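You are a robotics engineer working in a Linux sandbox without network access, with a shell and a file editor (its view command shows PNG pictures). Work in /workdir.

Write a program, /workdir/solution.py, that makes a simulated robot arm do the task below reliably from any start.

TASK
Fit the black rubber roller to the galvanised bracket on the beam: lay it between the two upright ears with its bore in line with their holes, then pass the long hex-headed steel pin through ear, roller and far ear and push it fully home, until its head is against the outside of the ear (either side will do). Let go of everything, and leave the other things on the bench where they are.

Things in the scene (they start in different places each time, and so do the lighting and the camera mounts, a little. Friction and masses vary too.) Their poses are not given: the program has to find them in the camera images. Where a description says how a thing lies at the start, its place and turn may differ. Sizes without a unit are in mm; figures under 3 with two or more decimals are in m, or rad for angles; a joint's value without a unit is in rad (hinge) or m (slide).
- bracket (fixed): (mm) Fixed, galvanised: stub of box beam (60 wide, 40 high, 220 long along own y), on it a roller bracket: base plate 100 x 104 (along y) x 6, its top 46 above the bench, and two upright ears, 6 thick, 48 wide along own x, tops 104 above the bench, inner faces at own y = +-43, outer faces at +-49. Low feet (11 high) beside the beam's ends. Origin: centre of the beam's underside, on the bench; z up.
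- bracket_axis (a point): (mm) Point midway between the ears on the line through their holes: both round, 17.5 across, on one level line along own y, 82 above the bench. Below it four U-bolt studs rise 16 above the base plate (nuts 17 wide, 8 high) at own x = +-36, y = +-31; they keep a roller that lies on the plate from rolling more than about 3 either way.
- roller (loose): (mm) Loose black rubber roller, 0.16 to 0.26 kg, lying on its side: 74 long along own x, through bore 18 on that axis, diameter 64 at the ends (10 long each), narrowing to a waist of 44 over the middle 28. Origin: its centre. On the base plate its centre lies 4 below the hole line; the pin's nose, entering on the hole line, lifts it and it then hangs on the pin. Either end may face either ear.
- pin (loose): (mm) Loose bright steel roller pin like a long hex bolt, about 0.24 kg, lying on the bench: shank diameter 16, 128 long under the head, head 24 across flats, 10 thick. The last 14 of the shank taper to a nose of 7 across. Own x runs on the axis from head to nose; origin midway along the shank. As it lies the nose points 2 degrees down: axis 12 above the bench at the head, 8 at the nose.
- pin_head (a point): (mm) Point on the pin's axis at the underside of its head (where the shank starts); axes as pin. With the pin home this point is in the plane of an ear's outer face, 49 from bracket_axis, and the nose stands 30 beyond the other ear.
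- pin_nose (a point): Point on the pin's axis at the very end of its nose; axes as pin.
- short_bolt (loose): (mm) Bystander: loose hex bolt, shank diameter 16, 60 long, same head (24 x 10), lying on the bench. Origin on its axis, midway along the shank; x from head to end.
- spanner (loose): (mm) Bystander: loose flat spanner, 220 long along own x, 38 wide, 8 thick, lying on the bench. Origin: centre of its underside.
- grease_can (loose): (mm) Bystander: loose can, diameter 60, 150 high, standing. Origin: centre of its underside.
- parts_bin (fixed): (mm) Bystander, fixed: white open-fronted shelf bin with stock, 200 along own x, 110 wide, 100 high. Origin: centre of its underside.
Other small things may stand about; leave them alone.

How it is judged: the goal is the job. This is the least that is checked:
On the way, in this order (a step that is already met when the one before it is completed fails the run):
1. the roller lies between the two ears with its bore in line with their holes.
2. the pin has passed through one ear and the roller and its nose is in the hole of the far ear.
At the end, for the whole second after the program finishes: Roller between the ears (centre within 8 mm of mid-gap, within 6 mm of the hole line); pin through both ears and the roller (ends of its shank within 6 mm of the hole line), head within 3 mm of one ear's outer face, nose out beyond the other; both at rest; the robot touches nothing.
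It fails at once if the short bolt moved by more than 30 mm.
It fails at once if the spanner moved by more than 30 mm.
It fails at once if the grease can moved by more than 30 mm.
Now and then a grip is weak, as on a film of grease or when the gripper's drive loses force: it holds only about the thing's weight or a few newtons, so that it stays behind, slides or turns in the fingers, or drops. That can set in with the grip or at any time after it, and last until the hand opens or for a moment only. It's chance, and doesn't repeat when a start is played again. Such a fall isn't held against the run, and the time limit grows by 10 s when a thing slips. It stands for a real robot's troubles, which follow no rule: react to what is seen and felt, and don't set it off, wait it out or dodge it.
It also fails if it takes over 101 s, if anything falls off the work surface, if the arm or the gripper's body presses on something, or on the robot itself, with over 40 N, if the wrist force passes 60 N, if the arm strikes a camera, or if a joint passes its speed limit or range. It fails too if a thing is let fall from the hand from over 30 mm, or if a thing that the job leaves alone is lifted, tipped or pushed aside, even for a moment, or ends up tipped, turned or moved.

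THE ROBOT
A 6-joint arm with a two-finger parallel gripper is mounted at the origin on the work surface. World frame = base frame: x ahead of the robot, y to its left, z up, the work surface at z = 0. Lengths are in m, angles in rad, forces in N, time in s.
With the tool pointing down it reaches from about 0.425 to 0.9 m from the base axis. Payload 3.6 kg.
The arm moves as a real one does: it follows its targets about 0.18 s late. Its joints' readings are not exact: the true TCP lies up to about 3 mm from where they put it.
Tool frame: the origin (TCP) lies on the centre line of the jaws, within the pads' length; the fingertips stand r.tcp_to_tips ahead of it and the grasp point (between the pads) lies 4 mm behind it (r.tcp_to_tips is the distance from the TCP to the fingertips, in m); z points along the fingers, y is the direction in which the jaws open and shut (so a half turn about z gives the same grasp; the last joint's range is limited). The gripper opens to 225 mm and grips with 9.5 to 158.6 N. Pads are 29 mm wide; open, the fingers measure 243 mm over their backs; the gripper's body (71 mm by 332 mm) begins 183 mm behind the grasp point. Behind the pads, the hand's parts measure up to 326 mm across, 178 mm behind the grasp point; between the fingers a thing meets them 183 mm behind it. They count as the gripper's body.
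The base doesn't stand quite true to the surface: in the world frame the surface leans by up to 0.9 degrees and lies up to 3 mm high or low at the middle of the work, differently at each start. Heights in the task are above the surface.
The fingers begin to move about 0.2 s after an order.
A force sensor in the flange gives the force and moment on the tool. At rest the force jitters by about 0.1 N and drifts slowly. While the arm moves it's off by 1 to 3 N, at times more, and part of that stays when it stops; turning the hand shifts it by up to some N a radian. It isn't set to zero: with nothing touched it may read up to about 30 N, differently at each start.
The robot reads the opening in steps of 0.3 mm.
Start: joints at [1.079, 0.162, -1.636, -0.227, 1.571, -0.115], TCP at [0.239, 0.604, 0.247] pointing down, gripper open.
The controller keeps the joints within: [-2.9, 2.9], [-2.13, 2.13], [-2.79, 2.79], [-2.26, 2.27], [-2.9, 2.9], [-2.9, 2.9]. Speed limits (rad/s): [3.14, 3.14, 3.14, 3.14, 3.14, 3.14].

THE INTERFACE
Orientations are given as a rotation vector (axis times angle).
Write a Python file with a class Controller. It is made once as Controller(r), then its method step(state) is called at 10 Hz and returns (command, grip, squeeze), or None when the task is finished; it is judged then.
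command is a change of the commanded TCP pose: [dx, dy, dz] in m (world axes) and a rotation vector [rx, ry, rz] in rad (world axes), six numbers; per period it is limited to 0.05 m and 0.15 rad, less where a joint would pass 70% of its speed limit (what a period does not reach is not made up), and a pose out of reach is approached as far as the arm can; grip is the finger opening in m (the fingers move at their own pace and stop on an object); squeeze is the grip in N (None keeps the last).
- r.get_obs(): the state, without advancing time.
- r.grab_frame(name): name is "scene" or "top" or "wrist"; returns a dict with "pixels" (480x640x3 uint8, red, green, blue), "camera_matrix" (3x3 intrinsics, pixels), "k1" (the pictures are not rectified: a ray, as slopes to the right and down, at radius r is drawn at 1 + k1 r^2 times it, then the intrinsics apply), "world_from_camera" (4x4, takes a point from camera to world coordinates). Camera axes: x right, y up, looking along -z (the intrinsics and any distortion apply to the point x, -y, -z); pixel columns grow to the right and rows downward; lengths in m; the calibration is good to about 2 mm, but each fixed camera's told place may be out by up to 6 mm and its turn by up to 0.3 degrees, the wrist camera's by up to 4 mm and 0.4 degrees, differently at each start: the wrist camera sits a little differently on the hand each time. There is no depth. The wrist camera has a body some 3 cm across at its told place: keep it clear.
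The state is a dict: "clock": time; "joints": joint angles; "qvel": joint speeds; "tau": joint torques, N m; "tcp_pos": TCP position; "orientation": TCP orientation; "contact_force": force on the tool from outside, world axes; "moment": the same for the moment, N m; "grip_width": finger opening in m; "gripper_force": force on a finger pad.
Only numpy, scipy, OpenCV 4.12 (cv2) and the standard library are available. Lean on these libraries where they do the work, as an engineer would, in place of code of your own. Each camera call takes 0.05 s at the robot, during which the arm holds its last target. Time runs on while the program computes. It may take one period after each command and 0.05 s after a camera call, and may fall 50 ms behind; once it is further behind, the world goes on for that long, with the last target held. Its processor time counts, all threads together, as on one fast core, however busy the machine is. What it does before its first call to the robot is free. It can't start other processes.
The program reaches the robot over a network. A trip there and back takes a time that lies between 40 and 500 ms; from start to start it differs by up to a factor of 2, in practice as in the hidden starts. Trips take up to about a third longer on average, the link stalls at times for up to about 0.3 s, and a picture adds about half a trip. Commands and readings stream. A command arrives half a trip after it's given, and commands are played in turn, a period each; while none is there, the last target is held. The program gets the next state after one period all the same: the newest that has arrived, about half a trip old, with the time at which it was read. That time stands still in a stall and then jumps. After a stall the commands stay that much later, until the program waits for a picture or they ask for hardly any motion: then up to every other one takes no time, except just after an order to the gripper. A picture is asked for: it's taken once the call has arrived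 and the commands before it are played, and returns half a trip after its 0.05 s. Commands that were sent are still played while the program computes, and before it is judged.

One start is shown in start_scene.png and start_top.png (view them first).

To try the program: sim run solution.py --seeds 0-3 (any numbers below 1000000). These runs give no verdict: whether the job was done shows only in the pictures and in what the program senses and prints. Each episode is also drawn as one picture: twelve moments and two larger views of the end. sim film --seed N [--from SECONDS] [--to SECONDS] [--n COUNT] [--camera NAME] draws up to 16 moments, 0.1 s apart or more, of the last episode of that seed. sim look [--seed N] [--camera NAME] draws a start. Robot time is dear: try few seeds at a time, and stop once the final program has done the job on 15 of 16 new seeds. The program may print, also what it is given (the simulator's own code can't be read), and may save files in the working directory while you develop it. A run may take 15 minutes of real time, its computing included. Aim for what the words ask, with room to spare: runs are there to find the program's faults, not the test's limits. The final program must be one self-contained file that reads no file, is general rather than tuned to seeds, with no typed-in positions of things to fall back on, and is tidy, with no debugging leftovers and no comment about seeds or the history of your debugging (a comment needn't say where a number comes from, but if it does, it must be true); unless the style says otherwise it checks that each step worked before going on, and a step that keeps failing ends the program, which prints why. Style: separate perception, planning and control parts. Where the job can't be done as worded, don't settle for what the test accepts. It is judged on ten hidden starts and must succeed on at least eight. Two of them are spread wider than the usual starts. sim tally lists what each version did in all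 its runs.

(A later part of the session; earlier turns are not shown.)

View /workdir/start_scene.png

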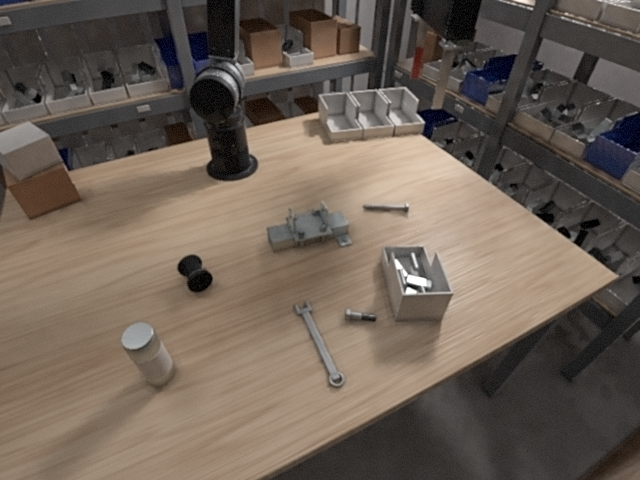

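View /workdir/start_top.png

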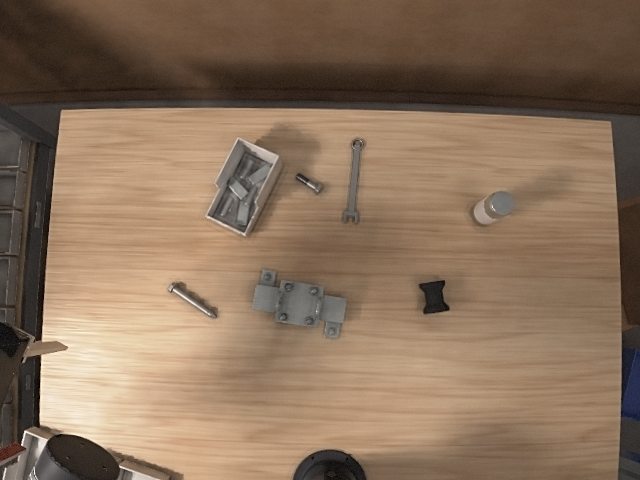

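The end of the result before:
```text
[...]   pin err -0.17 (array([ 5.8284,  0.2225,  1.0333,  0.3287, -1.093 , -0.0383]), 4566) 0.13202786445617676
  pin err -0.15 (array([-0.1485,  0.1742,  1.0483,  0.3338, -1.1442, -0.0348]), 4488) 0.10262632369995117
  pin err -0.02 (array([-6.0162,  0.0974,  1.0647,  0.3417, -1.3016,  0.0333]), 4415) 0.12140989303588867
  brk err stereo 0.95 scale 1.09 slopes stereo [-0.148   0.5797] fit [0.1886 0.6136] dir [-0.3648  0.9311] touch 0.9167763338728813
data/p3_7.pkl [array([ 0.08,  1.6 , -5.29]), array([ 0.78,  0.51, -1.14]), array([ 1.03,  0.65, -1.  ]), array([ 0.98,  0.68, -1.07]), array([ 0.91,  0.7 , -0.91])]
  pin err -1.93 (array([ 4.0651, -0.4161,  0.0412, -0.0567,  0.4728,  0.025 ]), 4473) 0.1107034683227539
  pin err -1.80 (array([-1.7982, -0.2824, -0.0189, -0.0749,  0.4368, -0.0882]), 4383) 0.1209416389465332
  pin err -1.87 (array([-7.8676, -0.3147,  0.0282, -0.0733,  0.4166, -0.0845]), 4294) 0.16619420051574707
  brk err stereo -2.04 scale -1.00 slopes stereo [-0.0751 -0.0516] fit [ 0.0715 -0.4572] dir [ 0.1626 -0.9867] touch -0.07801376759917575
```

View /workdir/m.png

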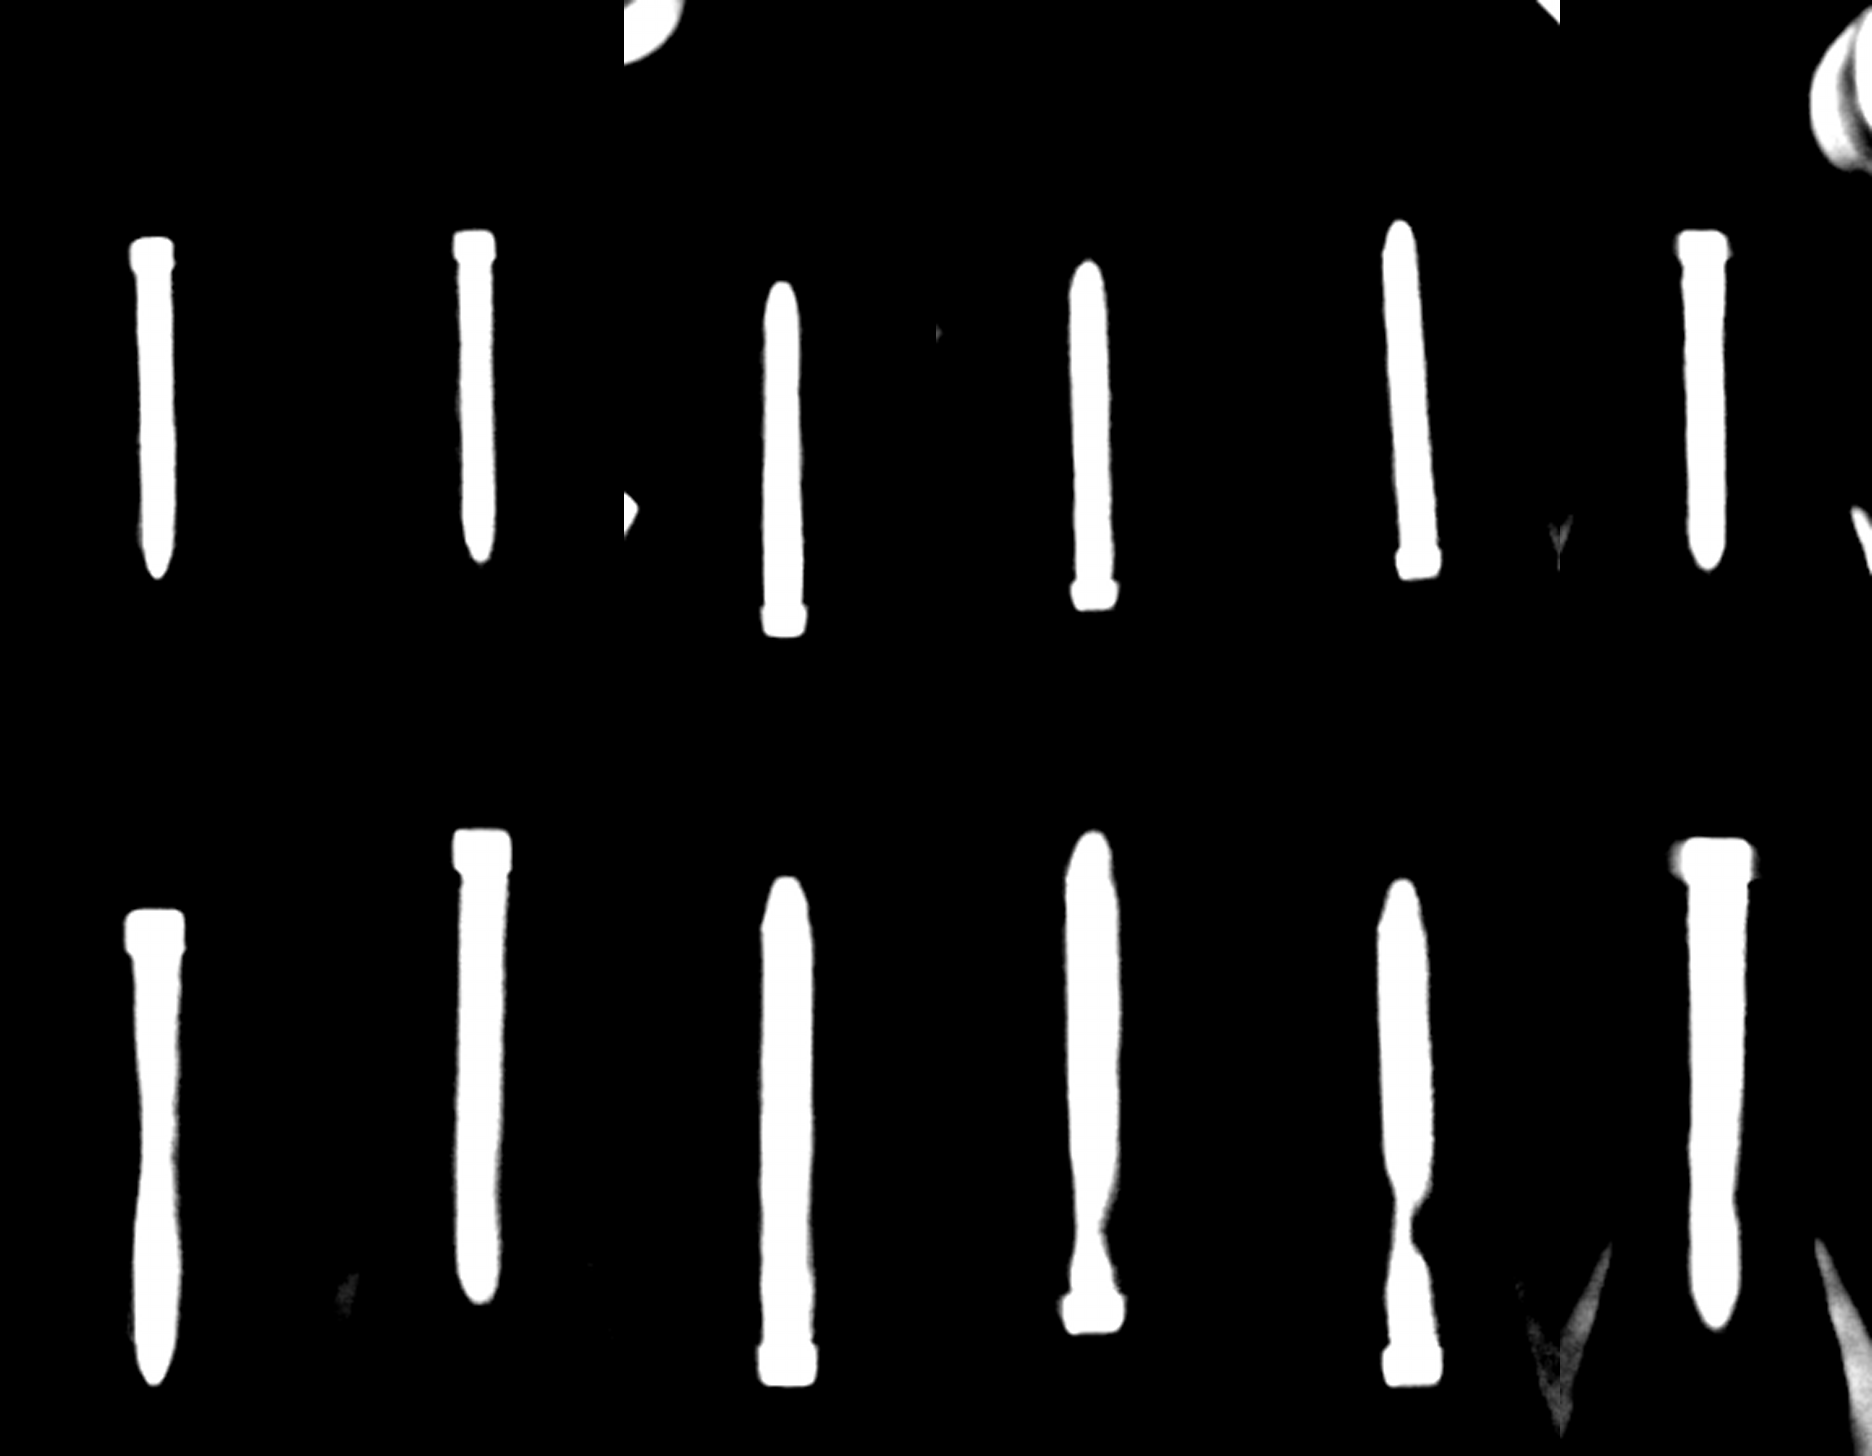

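```bash
cd /workdir; python3 - <<'E'
s=open('src/a_head.py').read()
s=s.replace("from itertools","from functools import cached_property\nfrom itertools")
s=s.replace('''SPANNER = [''','''# The pin's flanks mirror the wood; this is the part of it that looks grey from above.
PIN_CORE = [box((-74, -64), (-8.2, 8.2), (8, 12)), frustum(-64, 6.9, 52, 6.9, 16), frustum(52, 6.9, 63.5, 2.2, 16)]
SPANNER = [''')
s=s.replace("PIN_LYING_HEIGHT =","NOSE_X = SHANK_LENGTH / 2\nTAIL_X = -SHANK_LENGTH / 2 - HEAD_THICKNESS\nPIN_LYING_HEIGHT =")
s=s.replace("PAD_HALF_WIDTH = 14.5 * MM","PAD_HALF_WIDTH = 14.5 * MM")
open('src/a_head.py','w').write(s)
E
cat > src/b_perc.py <<'E'
# ======================================================================================
# Perception
# ======================================================================================

def chroma(rgb):
    """Warmth of a colour, whatever its brightness: about 0 for grey, 0.1 for the wood."""
    return (rgb[..., 0] - rgb[..., 2]) / (rgb.sum(-1) + 30)


def lightness(rgb):
    """Brightness, weighted so that wood in shadow still stands out from black rubber."""
    return 2 * rgb[..., 0] - rgb[..., 2]


def surroundings(image):
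    """The typical value (0 to 255) round each pixel, which on the bench is that of the wood."""
    small = cv2.resize(np.clip(image, 0, 255).astype(np.uint8), None, fx=0.125, fy=0.125,
                       interpolation=cv2.INTER_AREA)
    return cv2.resize(cv2.medianBlur(small, 25), image.shape[::-1]).astype(np.float32)


def sample(image, uv, outside=0):
    uv = uv.astype(np.float32)
    return cv2.remap(image, uv[..., 0], uv[..., 1], cv2.INTER_LINEAR,
                     borderMode=cv2.BORDER_CONSTANT, borderValue=outside)


class View:
    """One picture with its camera. The bench is wood-coloured; the things on it are grey or black."""

    def __init__(self, frame):
        self.rgb = cv2.GaussianBlur(frame["pixels"].astype(np.float32), (0, 0), 0.6)
        self.K = np.asarray(frame["camera_matrix"], float)
        self.k1 = float(frame["k1"])
        self.told_pose = np.asarray(frame["world_from_camera"], float)
        self.hidden = np.zeros(self.rgb.shape[:2], np.uint8)
        self.correct(np.eye(4))

    def correct(self, mount_error):
        self.world_from_camera = self.told_pose @ mount_error
        self.camera_from_world = inverse(self.world_from_camera)

    def project(self, points):
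        p = transform(self.camera_from_world, points)
        slopes = p[..., :2] * (1, -1) / np.maximum(-p[..., 2:], 0.01)
        r2 = np.minimum((slopes ** 2).sum(-1, keepdims=True), 1.5)
        return slopes * (1 + self.k1 * r2) * np.diag(self.K)[:2] + self.K[:2, 2]

    def hide(self, model, T, margin=0):
        """Mark the pixels that a model covers as telling nothing about other things."""
        for piece in model:
            hull = cv2.convexHull(self.project(transform(T, piece)).round().astype(np.int32))
            cv2.fillConvexPoly(self.hidden, hull, 1)
            cv2.polylines(self.hidden, [hull], True, 1, 2 * margin + 1)

    @cached_property
    def grey(self):
        """For each pixel, 1 where it is greyer than the wood round it and 0 on the wood."""
        warmth = chroma(self.rgb)
        return np.clip((0.8 - warmth / np.maximum(surroundings(1000 * warmth) / 1000, 0.07)) / 0.3, 0, 1)

    @cached_property
    def black(self):
        """For each pixel, 1 where it is black rubber and 0 on wood and steel."""
        light = lightness(self.rgb)
        return np.clip((0.55 - light / np.maximum(surroundings(light), 90)) / 0.15, 0, 1)

    @cached_property
    def wood(self):
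        """For each pixel, 1 where it has the colour of the bench in fair light."""
        return ((self.rgb[..., 0] - self.rgb[..., 2] > 25) & (self.rgb[..., 1] > 80)).astype(np.float32)


# A contrast takes lines of pixels that cross a thing's edge outwards, and a pixel inside the thing on
# each line in view. It returns a signal that rises across the edge, and which pixels are not the thing.

def zinc_contrast(view, lines, inside):
    colours = sample(view.rgb, lines)
    tint = np.clip(np.median(chroma(sample(view.rgb, inside))), -0.03, 0.04)
    signal = colours[..., 0] - colours[..., 2] - tint * colours.sum(-1)
    return signal, (signal / (colours.sum(-1) + 30) > 0.045) & (colours[..., 0] < 1.55 * colours[..., 1])


def steel_contrast(view, lines, inside):
    grey = sample(view.grey, lines)
    return 100 * (1 - grey), grey < 0.5


def rubber_contrast(view, lines, inside):
    signal = lightness(sample(view.rgb, lines))
    return signal, signal > 1.35 * np.percentile(lightness(sample(view.rgb, inside)), 40) + 8


def pad_contrast(view, lines, inside):
    red, green, _ = np.moveaxis(sample(view.rgb, lines), -1, 0)
    return green - 0.5 * red, green > 0.77 * red


def outline(model, T, view, spacing):
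    """Points on a model's silhouette: in the model's frame, in the picture, and outward normals."""
    hulls, rims = [], []
    for piece in model:
        uv = view.project(transform(T, piece))
        order = cv2.convexHull(uv.astype(np.float32), returnPoints=False)[:, 0]
        edges = np.roll(uv[order], -1, 0) - uv[order]
        lengths = np.linalg.norm(edges, axis=1) + 1e-9
        normals = np.c_[edges[:, 1], -edges[:, 0]] / lengths[:, None]
        hulls.append((normals, (normals * uv[order]).sum(1)))
        ends = np.cumsum(lengths)
        along = np.arange(spacing / 2, ends[-1], spacing)
        i = np.searchsorted(ends, along)
        t = ((ends[i] - along) / lengths[i])[:, None]
        rims.append((t * piece[order][i] + (1 - t) * np.roll(piece[order], -1, 0)[i], normals[i]))
    points, normals = (np.vstack(a) for a in zip(*rims))
    uv = view.project(transform(T, points))
    keep = np.ones(len(uv), bool)
    for sides, limits in hulls:
        keep &= ((uv + 1.5 * normals) @ sides.T - limits).max(1) > 0.5
    return points[keep], uv[keep], normals[keep]


def find_edges(view, uv, normals, reach, contrast):
    """Look along each normal for the thing's edge: (offset in pixels, found, could be seen)."""
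    step, side = 0.5, 5
    offsets = np.arange(-reach / step - side, reach / step + side + 1) * step
    lines = uv[:, None] + offsets[:, None] * normals[:, None]
    hidden = sample(view.hidden, lines, outside=1) > 0
    middle = len(offsets) // 2
    seen = ~hidden[:, middle - side:middle + side + 1].any(1)
    if not seen.any():
        return np.zeros(len(uv)), seen, seen
    signal, is_outside = contrast(view, lines, lines[None, seen, middle - side])
    windows = np.lib.stride_tricks.sliding_window_view(signal, 2 * side + 1, axis=1)
    low, high = windows[..., :2].mean(-1), windows[..., -2:].mean(-1)
    valid = (is_outside[:, 2 * side:] & ~is_outside[:, :-2 * side] & (high - low > 7)
             & ~hidden[:, 2 * side:] & ~hidden[:, :-2 * side])
    slope = windows[..., side + 1:side + 4].sum(-1) - windows[..., side - 3:side].sum(-1)
    nearness = 1 / (1 + (offsets[side:-side] / (reach + 1)) ** 2)
    best = np.argmax(np.where(valid, slope * nearness, -np.inf), axis=1)
    at = np.arange(len(uv)), best
    share = (windows[at] - low[at][:, None]) / np.maximum(high - low, 1)[at][:, None]
    edge = offsets[side:-side][best] + step * (side + 0.5 - np.clip(share, 0, 1).sum(1))
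    return edge, valid[at] & seen, seen


@dataclass
class Fit:
    pose: np.ndarray
    support: float  # share of the unhidden outline that lies on an edge in the pictures


def fit_outline(model, contrast, guess, views, spread, reaches=(12, 6, 3, 2, 2)):
    """Move a model until its silhouette lies on the edges in the views.

    spread: how far the pose may be from the guess, along and about the model's own axes; a zero
    holds that freedom fixed. reaches: how far to look for edges in each round, in pixels.
    """
    spread = np.asarray(spread, float)
    free = np.flatnonzero(spread)

    def placed(x):
        change = np.zeros(6)
        change[free] = x * spread[free]
        return guess @ pose(change[:3], change[3:])

    def gaps(x):
        T = placed(x)
        return np.concatenate([((v.project(transform(T, p)) - e) * n).sum(1) for v, p, e, n in matches])

    x = np.zeros(len(free))
    for reach in reaches:
        matches, n_seen = [], 0
        for view in views:
            points, uv, normals = outline(model, placed(x), view, spacing=2)
            edge, found, seen = find_edges(view, uv, normals, reach, contrast)
            matches.append((view, points[found], (uv + edge[:, None] * normals)[found], normals[found]))
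            n_seen += seen.sum()
        if sum(len(points) for _, points, _, _ in matches) < 15:
            return Fit(guess, 0.0)
        x = least_squares(lambda x: np.r_[np.arcsinh(8 * gaps(x) / reach) / 2, x], x,
                          method="lm", xtol=1e-3, ftol=1e-3).x
    return Fit(placed(x), np.sum(np.abs(gaps(x)) < 1.2) / n_seen)


@dataclass
class Part:
    """How a part looks and how it lies on the bench."""
    name: str
    model: list
    lying: np.ndarray  # its pose in a frame on the bench under it
    outline_height: float
    headings: int  # how many headings in a half turn the search tries
    colour: str  # the map of a View that shows it
    contrast: object


BRACKET_PART = Part("bracket", BRACKET, np.eye(4), BEAM_TOP, 24, "grey", zinc_contrast)
ROLLER_PART = Part("roller", ROLLER, shift(z=ROLLER_RADIUS), ROLLER_RADIUS, 12, "black", rubber_contrast)
PIN_PART = Part("pin", PIN_CORE, pose((0, 0, PIN_LYING_HEIGHT), (0, PIN_LYING_PITCH, 0)), PIN_LYING_HEIGHT,
                36, "grey", steel_contrast)
SPANNER_PART = Part("spanner", SPANNER, np.eye(4), 8 * MM, 36, "grey", steel_contrast)

CELL = 4 * MM
SEARCH_X = np.arange(0.1, 1.1, CELL)
SEARCH_Y = np.arange(-0.8, 0.8, CELL)


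def footprint_template(part, heading):
    """A part's plan view as weights: positive on the part, negative on a border round it."""
    half = int(max(np.linalg.norm(p[:, :2], axis=1).max() for p in part.model) / CELL) + 6
    size, fine = 2 * half + 1, 4
    mask = np.zeros((size * fine, size * fine), np.uint8)
    for piece in part.model:
        cells = (transform(turn(z=heading), piece)[:, :2] / CELL + half + 0.5) * fine - 0.5
        cv2.fillConvexPoly(mask, cv2.convexHull(cells.round().astype(np.int32)), 1)
    distance = cv2.distanceTransform(1 - mask, cv2.DIST_L2, 3) * CELL / fine
    border = (distance > 3 * MM) & (distance < 16 * MM)
    weights = mask / mask.sum() - border / border.sum()
    return cv2.resize(weights.astype(np.float32), (size, size), interpolation=cv2.INTER_AREA) * fine ** 2


def search(part, view, centre=(0.0, 0.0), radius=0.95):
    """The pose of a part that lies on the bench within radius of centre, or None."""
    xs, ys = (a[np.abs(a - c) < radius + 0.1] for a, c in zip((SEARCH_X, SEARCH_Y), centre))
    x, y = np.meshgrid(xs, ys)
    uv = view.project(np.dstack([x, y, np.full_like(x, part.outline_height)]))
    plan = sample(np.where(view.hidden, 0.2, getattr(view, part.colour)).astype(np.float32), uv, outside=0.2)
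    headings = np.arange(part.headings) * np.pi / part.headings
    scores = np.array([cv2.filter2D(plan, -1, footprint_template(part, h)) for h in headings])
    on_bench = cv2.blur(sample(view.wood, uv), (45, 45)) > 0.15
    score = scores.max(0) * on_bench * (np.hypot(x - centre[0], y - centre[1]) < radius) * (np.hypot(x, y) > 0.3)
    best, best_rank = None, 0.0
    for _ in range(4):
        peak = np.unravel_index(score.argmax(), score.shape)
        match = score[peak]
        if match < 0.45:
            break
        score[np.hypot(x - x[peak], y - y[peak]) < 0.04] = 0
        guess = pose((x[peak], y[peak], 0), (0, 0, headings[scores[:, peak[0], peak[1]].argmax()])) @ part.lying
        fit = refine(part, guess, [view], (6, 3, 2))
        rank = fit.support + 2 * match
        if fit.support > 0.55 and rank > best_rank:
            best, best_rank = fit.pose, rank
            search.dbg = round(float(fit.support), 2), round(float(match), 2)
    return best


def refine(part, guess, views, reaches=(12, 6, 3, 2, 2)):
    """Slide and turn a lying part on the bench until it fits the views."""
    in_plane = (0.01, 0.01, 0, 0, 0, 0.1)
    model = [transform(part.lying, piece) for piece in part.model]
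    fit = fit_outline(model, part.contrast, guess @ inverse(part.lying), views, in_plane, reaches)
    if part is PIN_PART:
        fit = fit_outline(model, part.contrast, head_first(fit.pose, views[0]), views, in_plane, (4, 2, 2))
    return Fit(fit.pose @ part.lying, fit.support)


def head_first(spot, view):
    """Turn and slide a lying pin's frame on the bench until its width matches along its length."""
    along, across = np.meshgrid(np.arange(-110, 111) * MM, np.arange(-11, 12) * MM)
    strip = view.project(transform(spot, np.dstack([along, across, np.full_like(along, 15 * MM)])))
    width = sample(view.grey, strip).sum(0)
    expected = np.interp(np.arange(-82, 83), (-75, -73, -65, -63, 52, 63, 64), (0, 16, 16, 13, 13, 5, 0))
    options = []
    for flip, profile in ((0.0, width), (np.pi, width[::-1])):
        windows = np.lib.stride_tricks.sliding_window_view(profile, len(expected))
        costs = np.minimum(np.abs(windows - expected), 8).sum(1)
        options.append((costs.min(), flip, (costs.argmin() - len(costs) // 2) * MM))
    _, flip, slide = min(options)
    head_first.dbg = [round(float(o[0])) for o in options]
    return spot @ turn(z=flip) @ shift(x=slide)


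def pin_end_offset(view, pin, end_x, inward, outward):
    """How far beyond where a pin's pose puts one end (end_x) the grey gives way to wood, or None."""
    offsets = np.arange(-inward, outward, 0.25 * MM)
    height = 12 * MM if end_x < 0 else 0.0
    line = transform(pin, [(end_x + np.sign(end_x) * o, 0, height) for o in offsets])
    on_wood = sample(view.grey, view.project(line)[None], outside=1)[0] < 0.5
    clear_runs = np.flatnonzero(np.convolve(on_wood, np.ones(16), "valid") == 16)
    if len(clear_runs) == 0 or clear_runs[0] == 0:
        return None
    return offsets[clear_runs[0]]


def bench_surface(views, guess):
    """The bench near a point, by matching the wood's grain between a high and a low wrist view.

    Returns a frame on the surface under that point, with z along its normal.
    """
    grid = np.arange(-0.2, 0.2, 4 * MM)
    x, y = (a.ravel() for a in np.meshgrid(grid, grid))
    bare = np.ones(len(x), bool)
    for view in views:
        wood = (view.grey < 0.2) & (view.hidden == 0) & (view.black < 0.5)
        wood = cv2.erode(wood.astype(np.uint8), np.ones((25, 25), np.uint8), borderValue=0)
        bare &= sample(wood, view.project(guess + np.c_[x, y, 0 * x])[None])[0] > 0
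    x, y = x[bare], y[bare]

    def grain(view, size):
        pixel = (view.world_from_camera[2, 3] - guess[2]) / view.K[0, 0]
        image = np.log(view.rgb[..., 2] + 10)
        fine = np.sqrt(max((size / pixel) ** 2 - 1, 0.1))
        return cv2.GaussianBlur(image, (0, 0), fine) - cv2.GaussianBlur(image, (0, 0), 3 * size / pixel)

    def mismatch(q, grains):
        """q: height (mm), two slopes (%), and the arm's error between the views (two shifts, a turn)."""
        points = guess + np.c_[x, y, q[0] * MM + (q[1] * x + q[2] * y) / 100]
        slid = points + np.c_[q[3] - q[5] * y, q[4] + q[5] * x, 0 * x] * MM
        a, b = (map_coordinates(g, v.project(p).T[::-1], order=1, output=float)
                for g, v, p in zip(grains, views, (points, slid)))
        return np.r_[np.arctan((a - b) / 0.01), q * (0.1, 2, 2, 1, 1, 0.5)]

    q = np.zeros(6)
    for size in (2.5 * MM, 1.3 * MM):
        q = least_squares(mismatch, q, args=([grain(v, size) for v in views],), xtol=3e-3, ftol=1e-4, max_nfev=25).x
    slope_x, slope_y = np.clip(q[1:3] / 100, -0.018, 0.018)
    return pose(guess + q[0] * MM * UP, (slope_y, -slope_x, 0))


def laid_on(surface, part, guess):
    """A part's pose with the place and heading of a guess, lying on the plane of a surface frame."""
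    local = inverse(surface) @ guess
    return surface @ pose((local[0, 3], local[1, 3], 0), (0, 0, heading_of(local))) @ part.lying


class WristCamera:
    """Makes views from wrist pictures, and learns the camera's true seat from where it sees the pads."""

    def __init__(self):
        self.errors = []

    @property
    def mount_error(self):
        middle = np.median(self.errors, 0) if self.errors else np.zeros(6)
        return pose(middle[:3], middle[3:])

    def view(self, frame, hand, opening, calibrate):
        view = View(frame)
        if calibrate:
            fit = fit_outline(pad_model(opening), pad_contrast, hand, [view], [3 * MM] * 3 + [0.003] * 3)
            if fit.support > 0.6:
                error = view.camera_from_world @ hand @ inverse(fit.pose) @ view.world_from_camera
                self.errors.append(np.r_[error[:3, 3], rotvec_of(error)])
        view.correct(self.mount_error)
        view.hide(hand_model(opening), hand)
        return view

    def update(self, views):
        for view in views:
            view.correct(self.mount_error)
        return views


class Clutter:
    """Where other things may stand, from the silhouettes in the top and the oblique picture."""

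    def __init__(self, top, oblique):
        self.views = top, oblique
        self.maps = (cv2.dilate(top.grey * (top.hidden == 0), np.ones((3, 3))),
                     cv2.dilate(oblique.grey, np.ones((5, 5))))

    def solid(self, points):
        """For each point, 1 if both cameras see something in its direction."""
        return np.minimum(*(sample(m, v.project(points)[None])[0] for m, v in zip(self.maps, self.views)))

    def covered(self, points):
        """For each point on the bench, 1 if the top camera sees anything there but wood."""
        return sample(self.views[0].grey, self.views[0].project(points)[None])[0]


E
cat > t3.py <<'E'
from dev import *
import time,glob
L=pickle.load(open('data/p2.pkl','rb')); top=L[0][2]
ims=[]
for n in ['start_top.png']+[f'pics/look_{i}.png' for i in range(1,20) if i!=7]:
    f=dict(top); f['pixels']=cv2.imread(n)[...,::-1]; v=View(f); t0=time.time(); out=[]
    im=f['pixels'][...,::-1].copy()
    for part in (BRACKET_PART,ROLLER_PART,SPANNER_PART,PIN_PART):
        r=search(part,v)
        if r is None: out.append((0,0)); continue
        v.hide(part.model,r,2); out.append(search.dbg)
        for q in outline(part.model,r,v,2)[1]: im[min(479,int(q[1]+.5)),min(639,int(q[0]+.5))]=(0,255,0)
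    cv2.circle(im,tuple(v.project(transform(r,[[.07,0,0]]))[0].astype(int)),3,(0,0,255),-1)
    print(n,np.array(out).ravel(),round(time.time()-t0,2),r[:2,3]); ims.append(im[110:380,110:560])
tile(ims,4)
ims=[]
for n in sorted(glob.glob('data/p3_*')):
    D={l[0]:l[1:] for l in pickle.load(open(n,'rb'))}; W=WristCamera()
    V=W.update([W.view(*D[k],True) for k in('pin_hi','pin_mid','pin_lo')]); c=D['touch_p'][0][:3,3]
    S=bench_surface([V[0],V[2]],np.r_[c[:2],0]); p=search(PIN_PART,V[0],c[:2],.1); print(search.dbg)
    for v in V:
        r=refine(PIN_PART,laid_on(S,PIN_PART,p),[v]); print(show(r.pose),round(r.support,2),head_first.dbg,pin_end_offset(v,r.pose,NOSE_X,.02,.02),pin_end_offset(v,r.pose,TAIL_X,.02,.02))
    ims.append(draw(v,PIN,r.pose,contrast=steel_contrast))
tile(ims,6,'m2.png')
E
sed -i 's/bench_contrast/zinc_contrast/' dev.py; python3 t3.py
```

View /workdir/m.png

View /workdir/m2.png

```text
start_top.png [0.98 0.91 0.92 0.89 0.77 0.73 0.97 0.82] 0.65 [0.4349 0.3378]
pics/look_1.png [0.89 0.9  1.   0.91 0.72 0.67 0.95 0.81] 0.63 [0.4877 0.3633]
pics/look_2.png [0.96 0.88 1.   0.92 0.72 0.68 0.93 0.81] 0.64 [0.5291 0.4157]
pics/look_3.png [0.97 0.93 0.97 0.9  0.75 0.72 0.97 0.74] 0.62 [0.5189 0.2248]
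pics/look_4.png [0.94 0.9  0.97 0.89 0.67 0.64 0.93 0.82] 0.63 [0.5569 0.2171]
pics/look_5.png [0.89 0.9  1.   0.82 0.74 0.72 0.9  0.79] 0.63 [ 0.5181 -0.3151]
pics/look_6.png [0.91 0.93 1.   0.92 0.8  0.81 0.97 0.74] 0.64 [ 0.5396 -0.2623]
pics/look_8.png [1.   0.92 0.98 0.95 0.67 0.69 0.95 0.83] 0.63 [0.4887 0.4257]
pics/look_9.png [0.89 0.93 0.94 0.82 0.64 0.86 0.95 0.84] 0.65 [ 0.544  -0.3816]
pics/look_10.png [0.9  0.89 0.98 0.9  0.69 0.71 0.95 0.85] 0.65 [ 0.3512 -0.3631]
pics/look_11.png [0.99 0.91 1.   0.91 0.79 0.75 0.97 0.84] 0.65 [0.4816 0.3415]
pics/look_12.png [0.92 0.91 0.94 0.82 0.76 0.72 0.95 0.85] 0.68 [ 0.4464 -0.3442]
pics/look_13.png [1.   0.94 1.   0.8  0.73 0.74 1.   0.79] 0.68 [0.528  0.3182]
pics/look_14.png [1.   0.92 1.   0.84 0.75 0.77 0.95 0.8 ] 0.61 [0.4804 0.2653]
pics/look_15.png [0.97 0.89 0.85 0.72 0.76 0.81 1.   0.85] 0.66 [ 0.5723 -0.2232]
pics/look_16.png [1.   0.93 1.   0.85 0.78 0.78 1.   0.85] 0.63 [ 0.3726 -0.3094]
pics/look_17.png [0.89 0.94 0.98 0.92 0.67 0.65 0.93 0.84] 0.63 [0.3699 0.3115]
pics/look_18.png [0.99 0.95 1.   0.89 0.76 0.71 0.9  0.72] 0.63 [ 0.4046 -0.2642]
pics/look_19.png [0.99 0.91 1.   0.8  0.61 0.79 0.87 0.91] 0.64 [ 0.4205 -0.4413]
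(0.95, 0.85)
[491.44 235.52   6.09  -0.92   2.08 115.78] 0.97 [107, 212] 0.0015000000000000187 0.0010000000000000182
[491.85 235.44   6.1   -0.92   2.08 116.06] 0.93 [75, 184] 0.0010000000000000182 0.0005000000000000178
[491.49 235.62   6.09  -0.92   2.08 116.1 ] 0.59 [211, 315] 0.0015000000000000187 0.00025000000000001757
(0.9, 0.78)
[ 512.43 -327.35    3.37   -0.63    1.56 -161.7 ] 0.97 [91, 167] -0.0012499999999999838 0.0005000000000000178
[ 512.38 -327.2     3.37   -0.63    1.56 -161.73] 0.96 [60, 152] -0.0007499999999999833 1.734723475976807e-17
[ 511.99 -327.21    3.38   -0.63    1.55 -161.77] 0.82 [115, 192] -0.0019999999999999844 0.00025000000000001757
(0.93, 0.89)
[ 556.44 -279.66   10.16   -0.36    2.53  -55.21] 0.95 [262, 354] 0.00025000000000001757 0.0015000000000000187
[ 556.62 -279.71   10.16   -0.36    2.53  -55.23] 0.94 [247, 344] 0.0005000000000000178 0.001750000000000019
[ 556.35 -279.31   10.17   -0.37    2.53  -55.58] 0.92 [155, 248] 0.000750000000000018 0.000750000000000018
(0.98, 0.9)
[557.14 223.82  10.13  -0.04   1.97 -31.65] 0.98 [278, 352] -0.0004999999999999831 0.0005000000000000178
[557.3  224.05  10.13  -0.04   1.97 -31.68] 0.93 [237, 327] -0.0004999999999999831 0.00025000000000001757
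[557.27 223.92  10.13  -0.04   1.97 -31.51] 0.74 [240, 329] -0.0002499999999999829 0.00025000000000001757
(0.97, 0.85)
[471.33 427.65  13.4    0.64   2.03 -23.37] 0.97 [212, 304] 1.734723475976807e-17 0.00025000000000001757
[471.52 427.73  13.4    0.64   2.03 -23.35] 0.98 [151, 252] -0.0002499999999999829 1.734723475976807e-17
[471.66 427.34  13.39   0.64   2.03 -23.55] 0.75 [244, 351] 1.734723475976807e-17 0.00025000000000001757
(0.88, 0.88)
[ 560.55 -402.1     8.04   -0.07    1.74 -132.83] 0.65 [326, 406] 1.734723475976807e-17 0.0005000000000000178
[ 560.45 -402.54    8.04   -0.07    1.74 -132.34] 0.74 [297, 378] 0.0005000000000000178 0.0005000000000000178
[ 560.52 -402.91    8.04   -0.06    1.74 -133.76] 0.78 [219, 318] 0.000750000000000018 0.00025000000000001757
```

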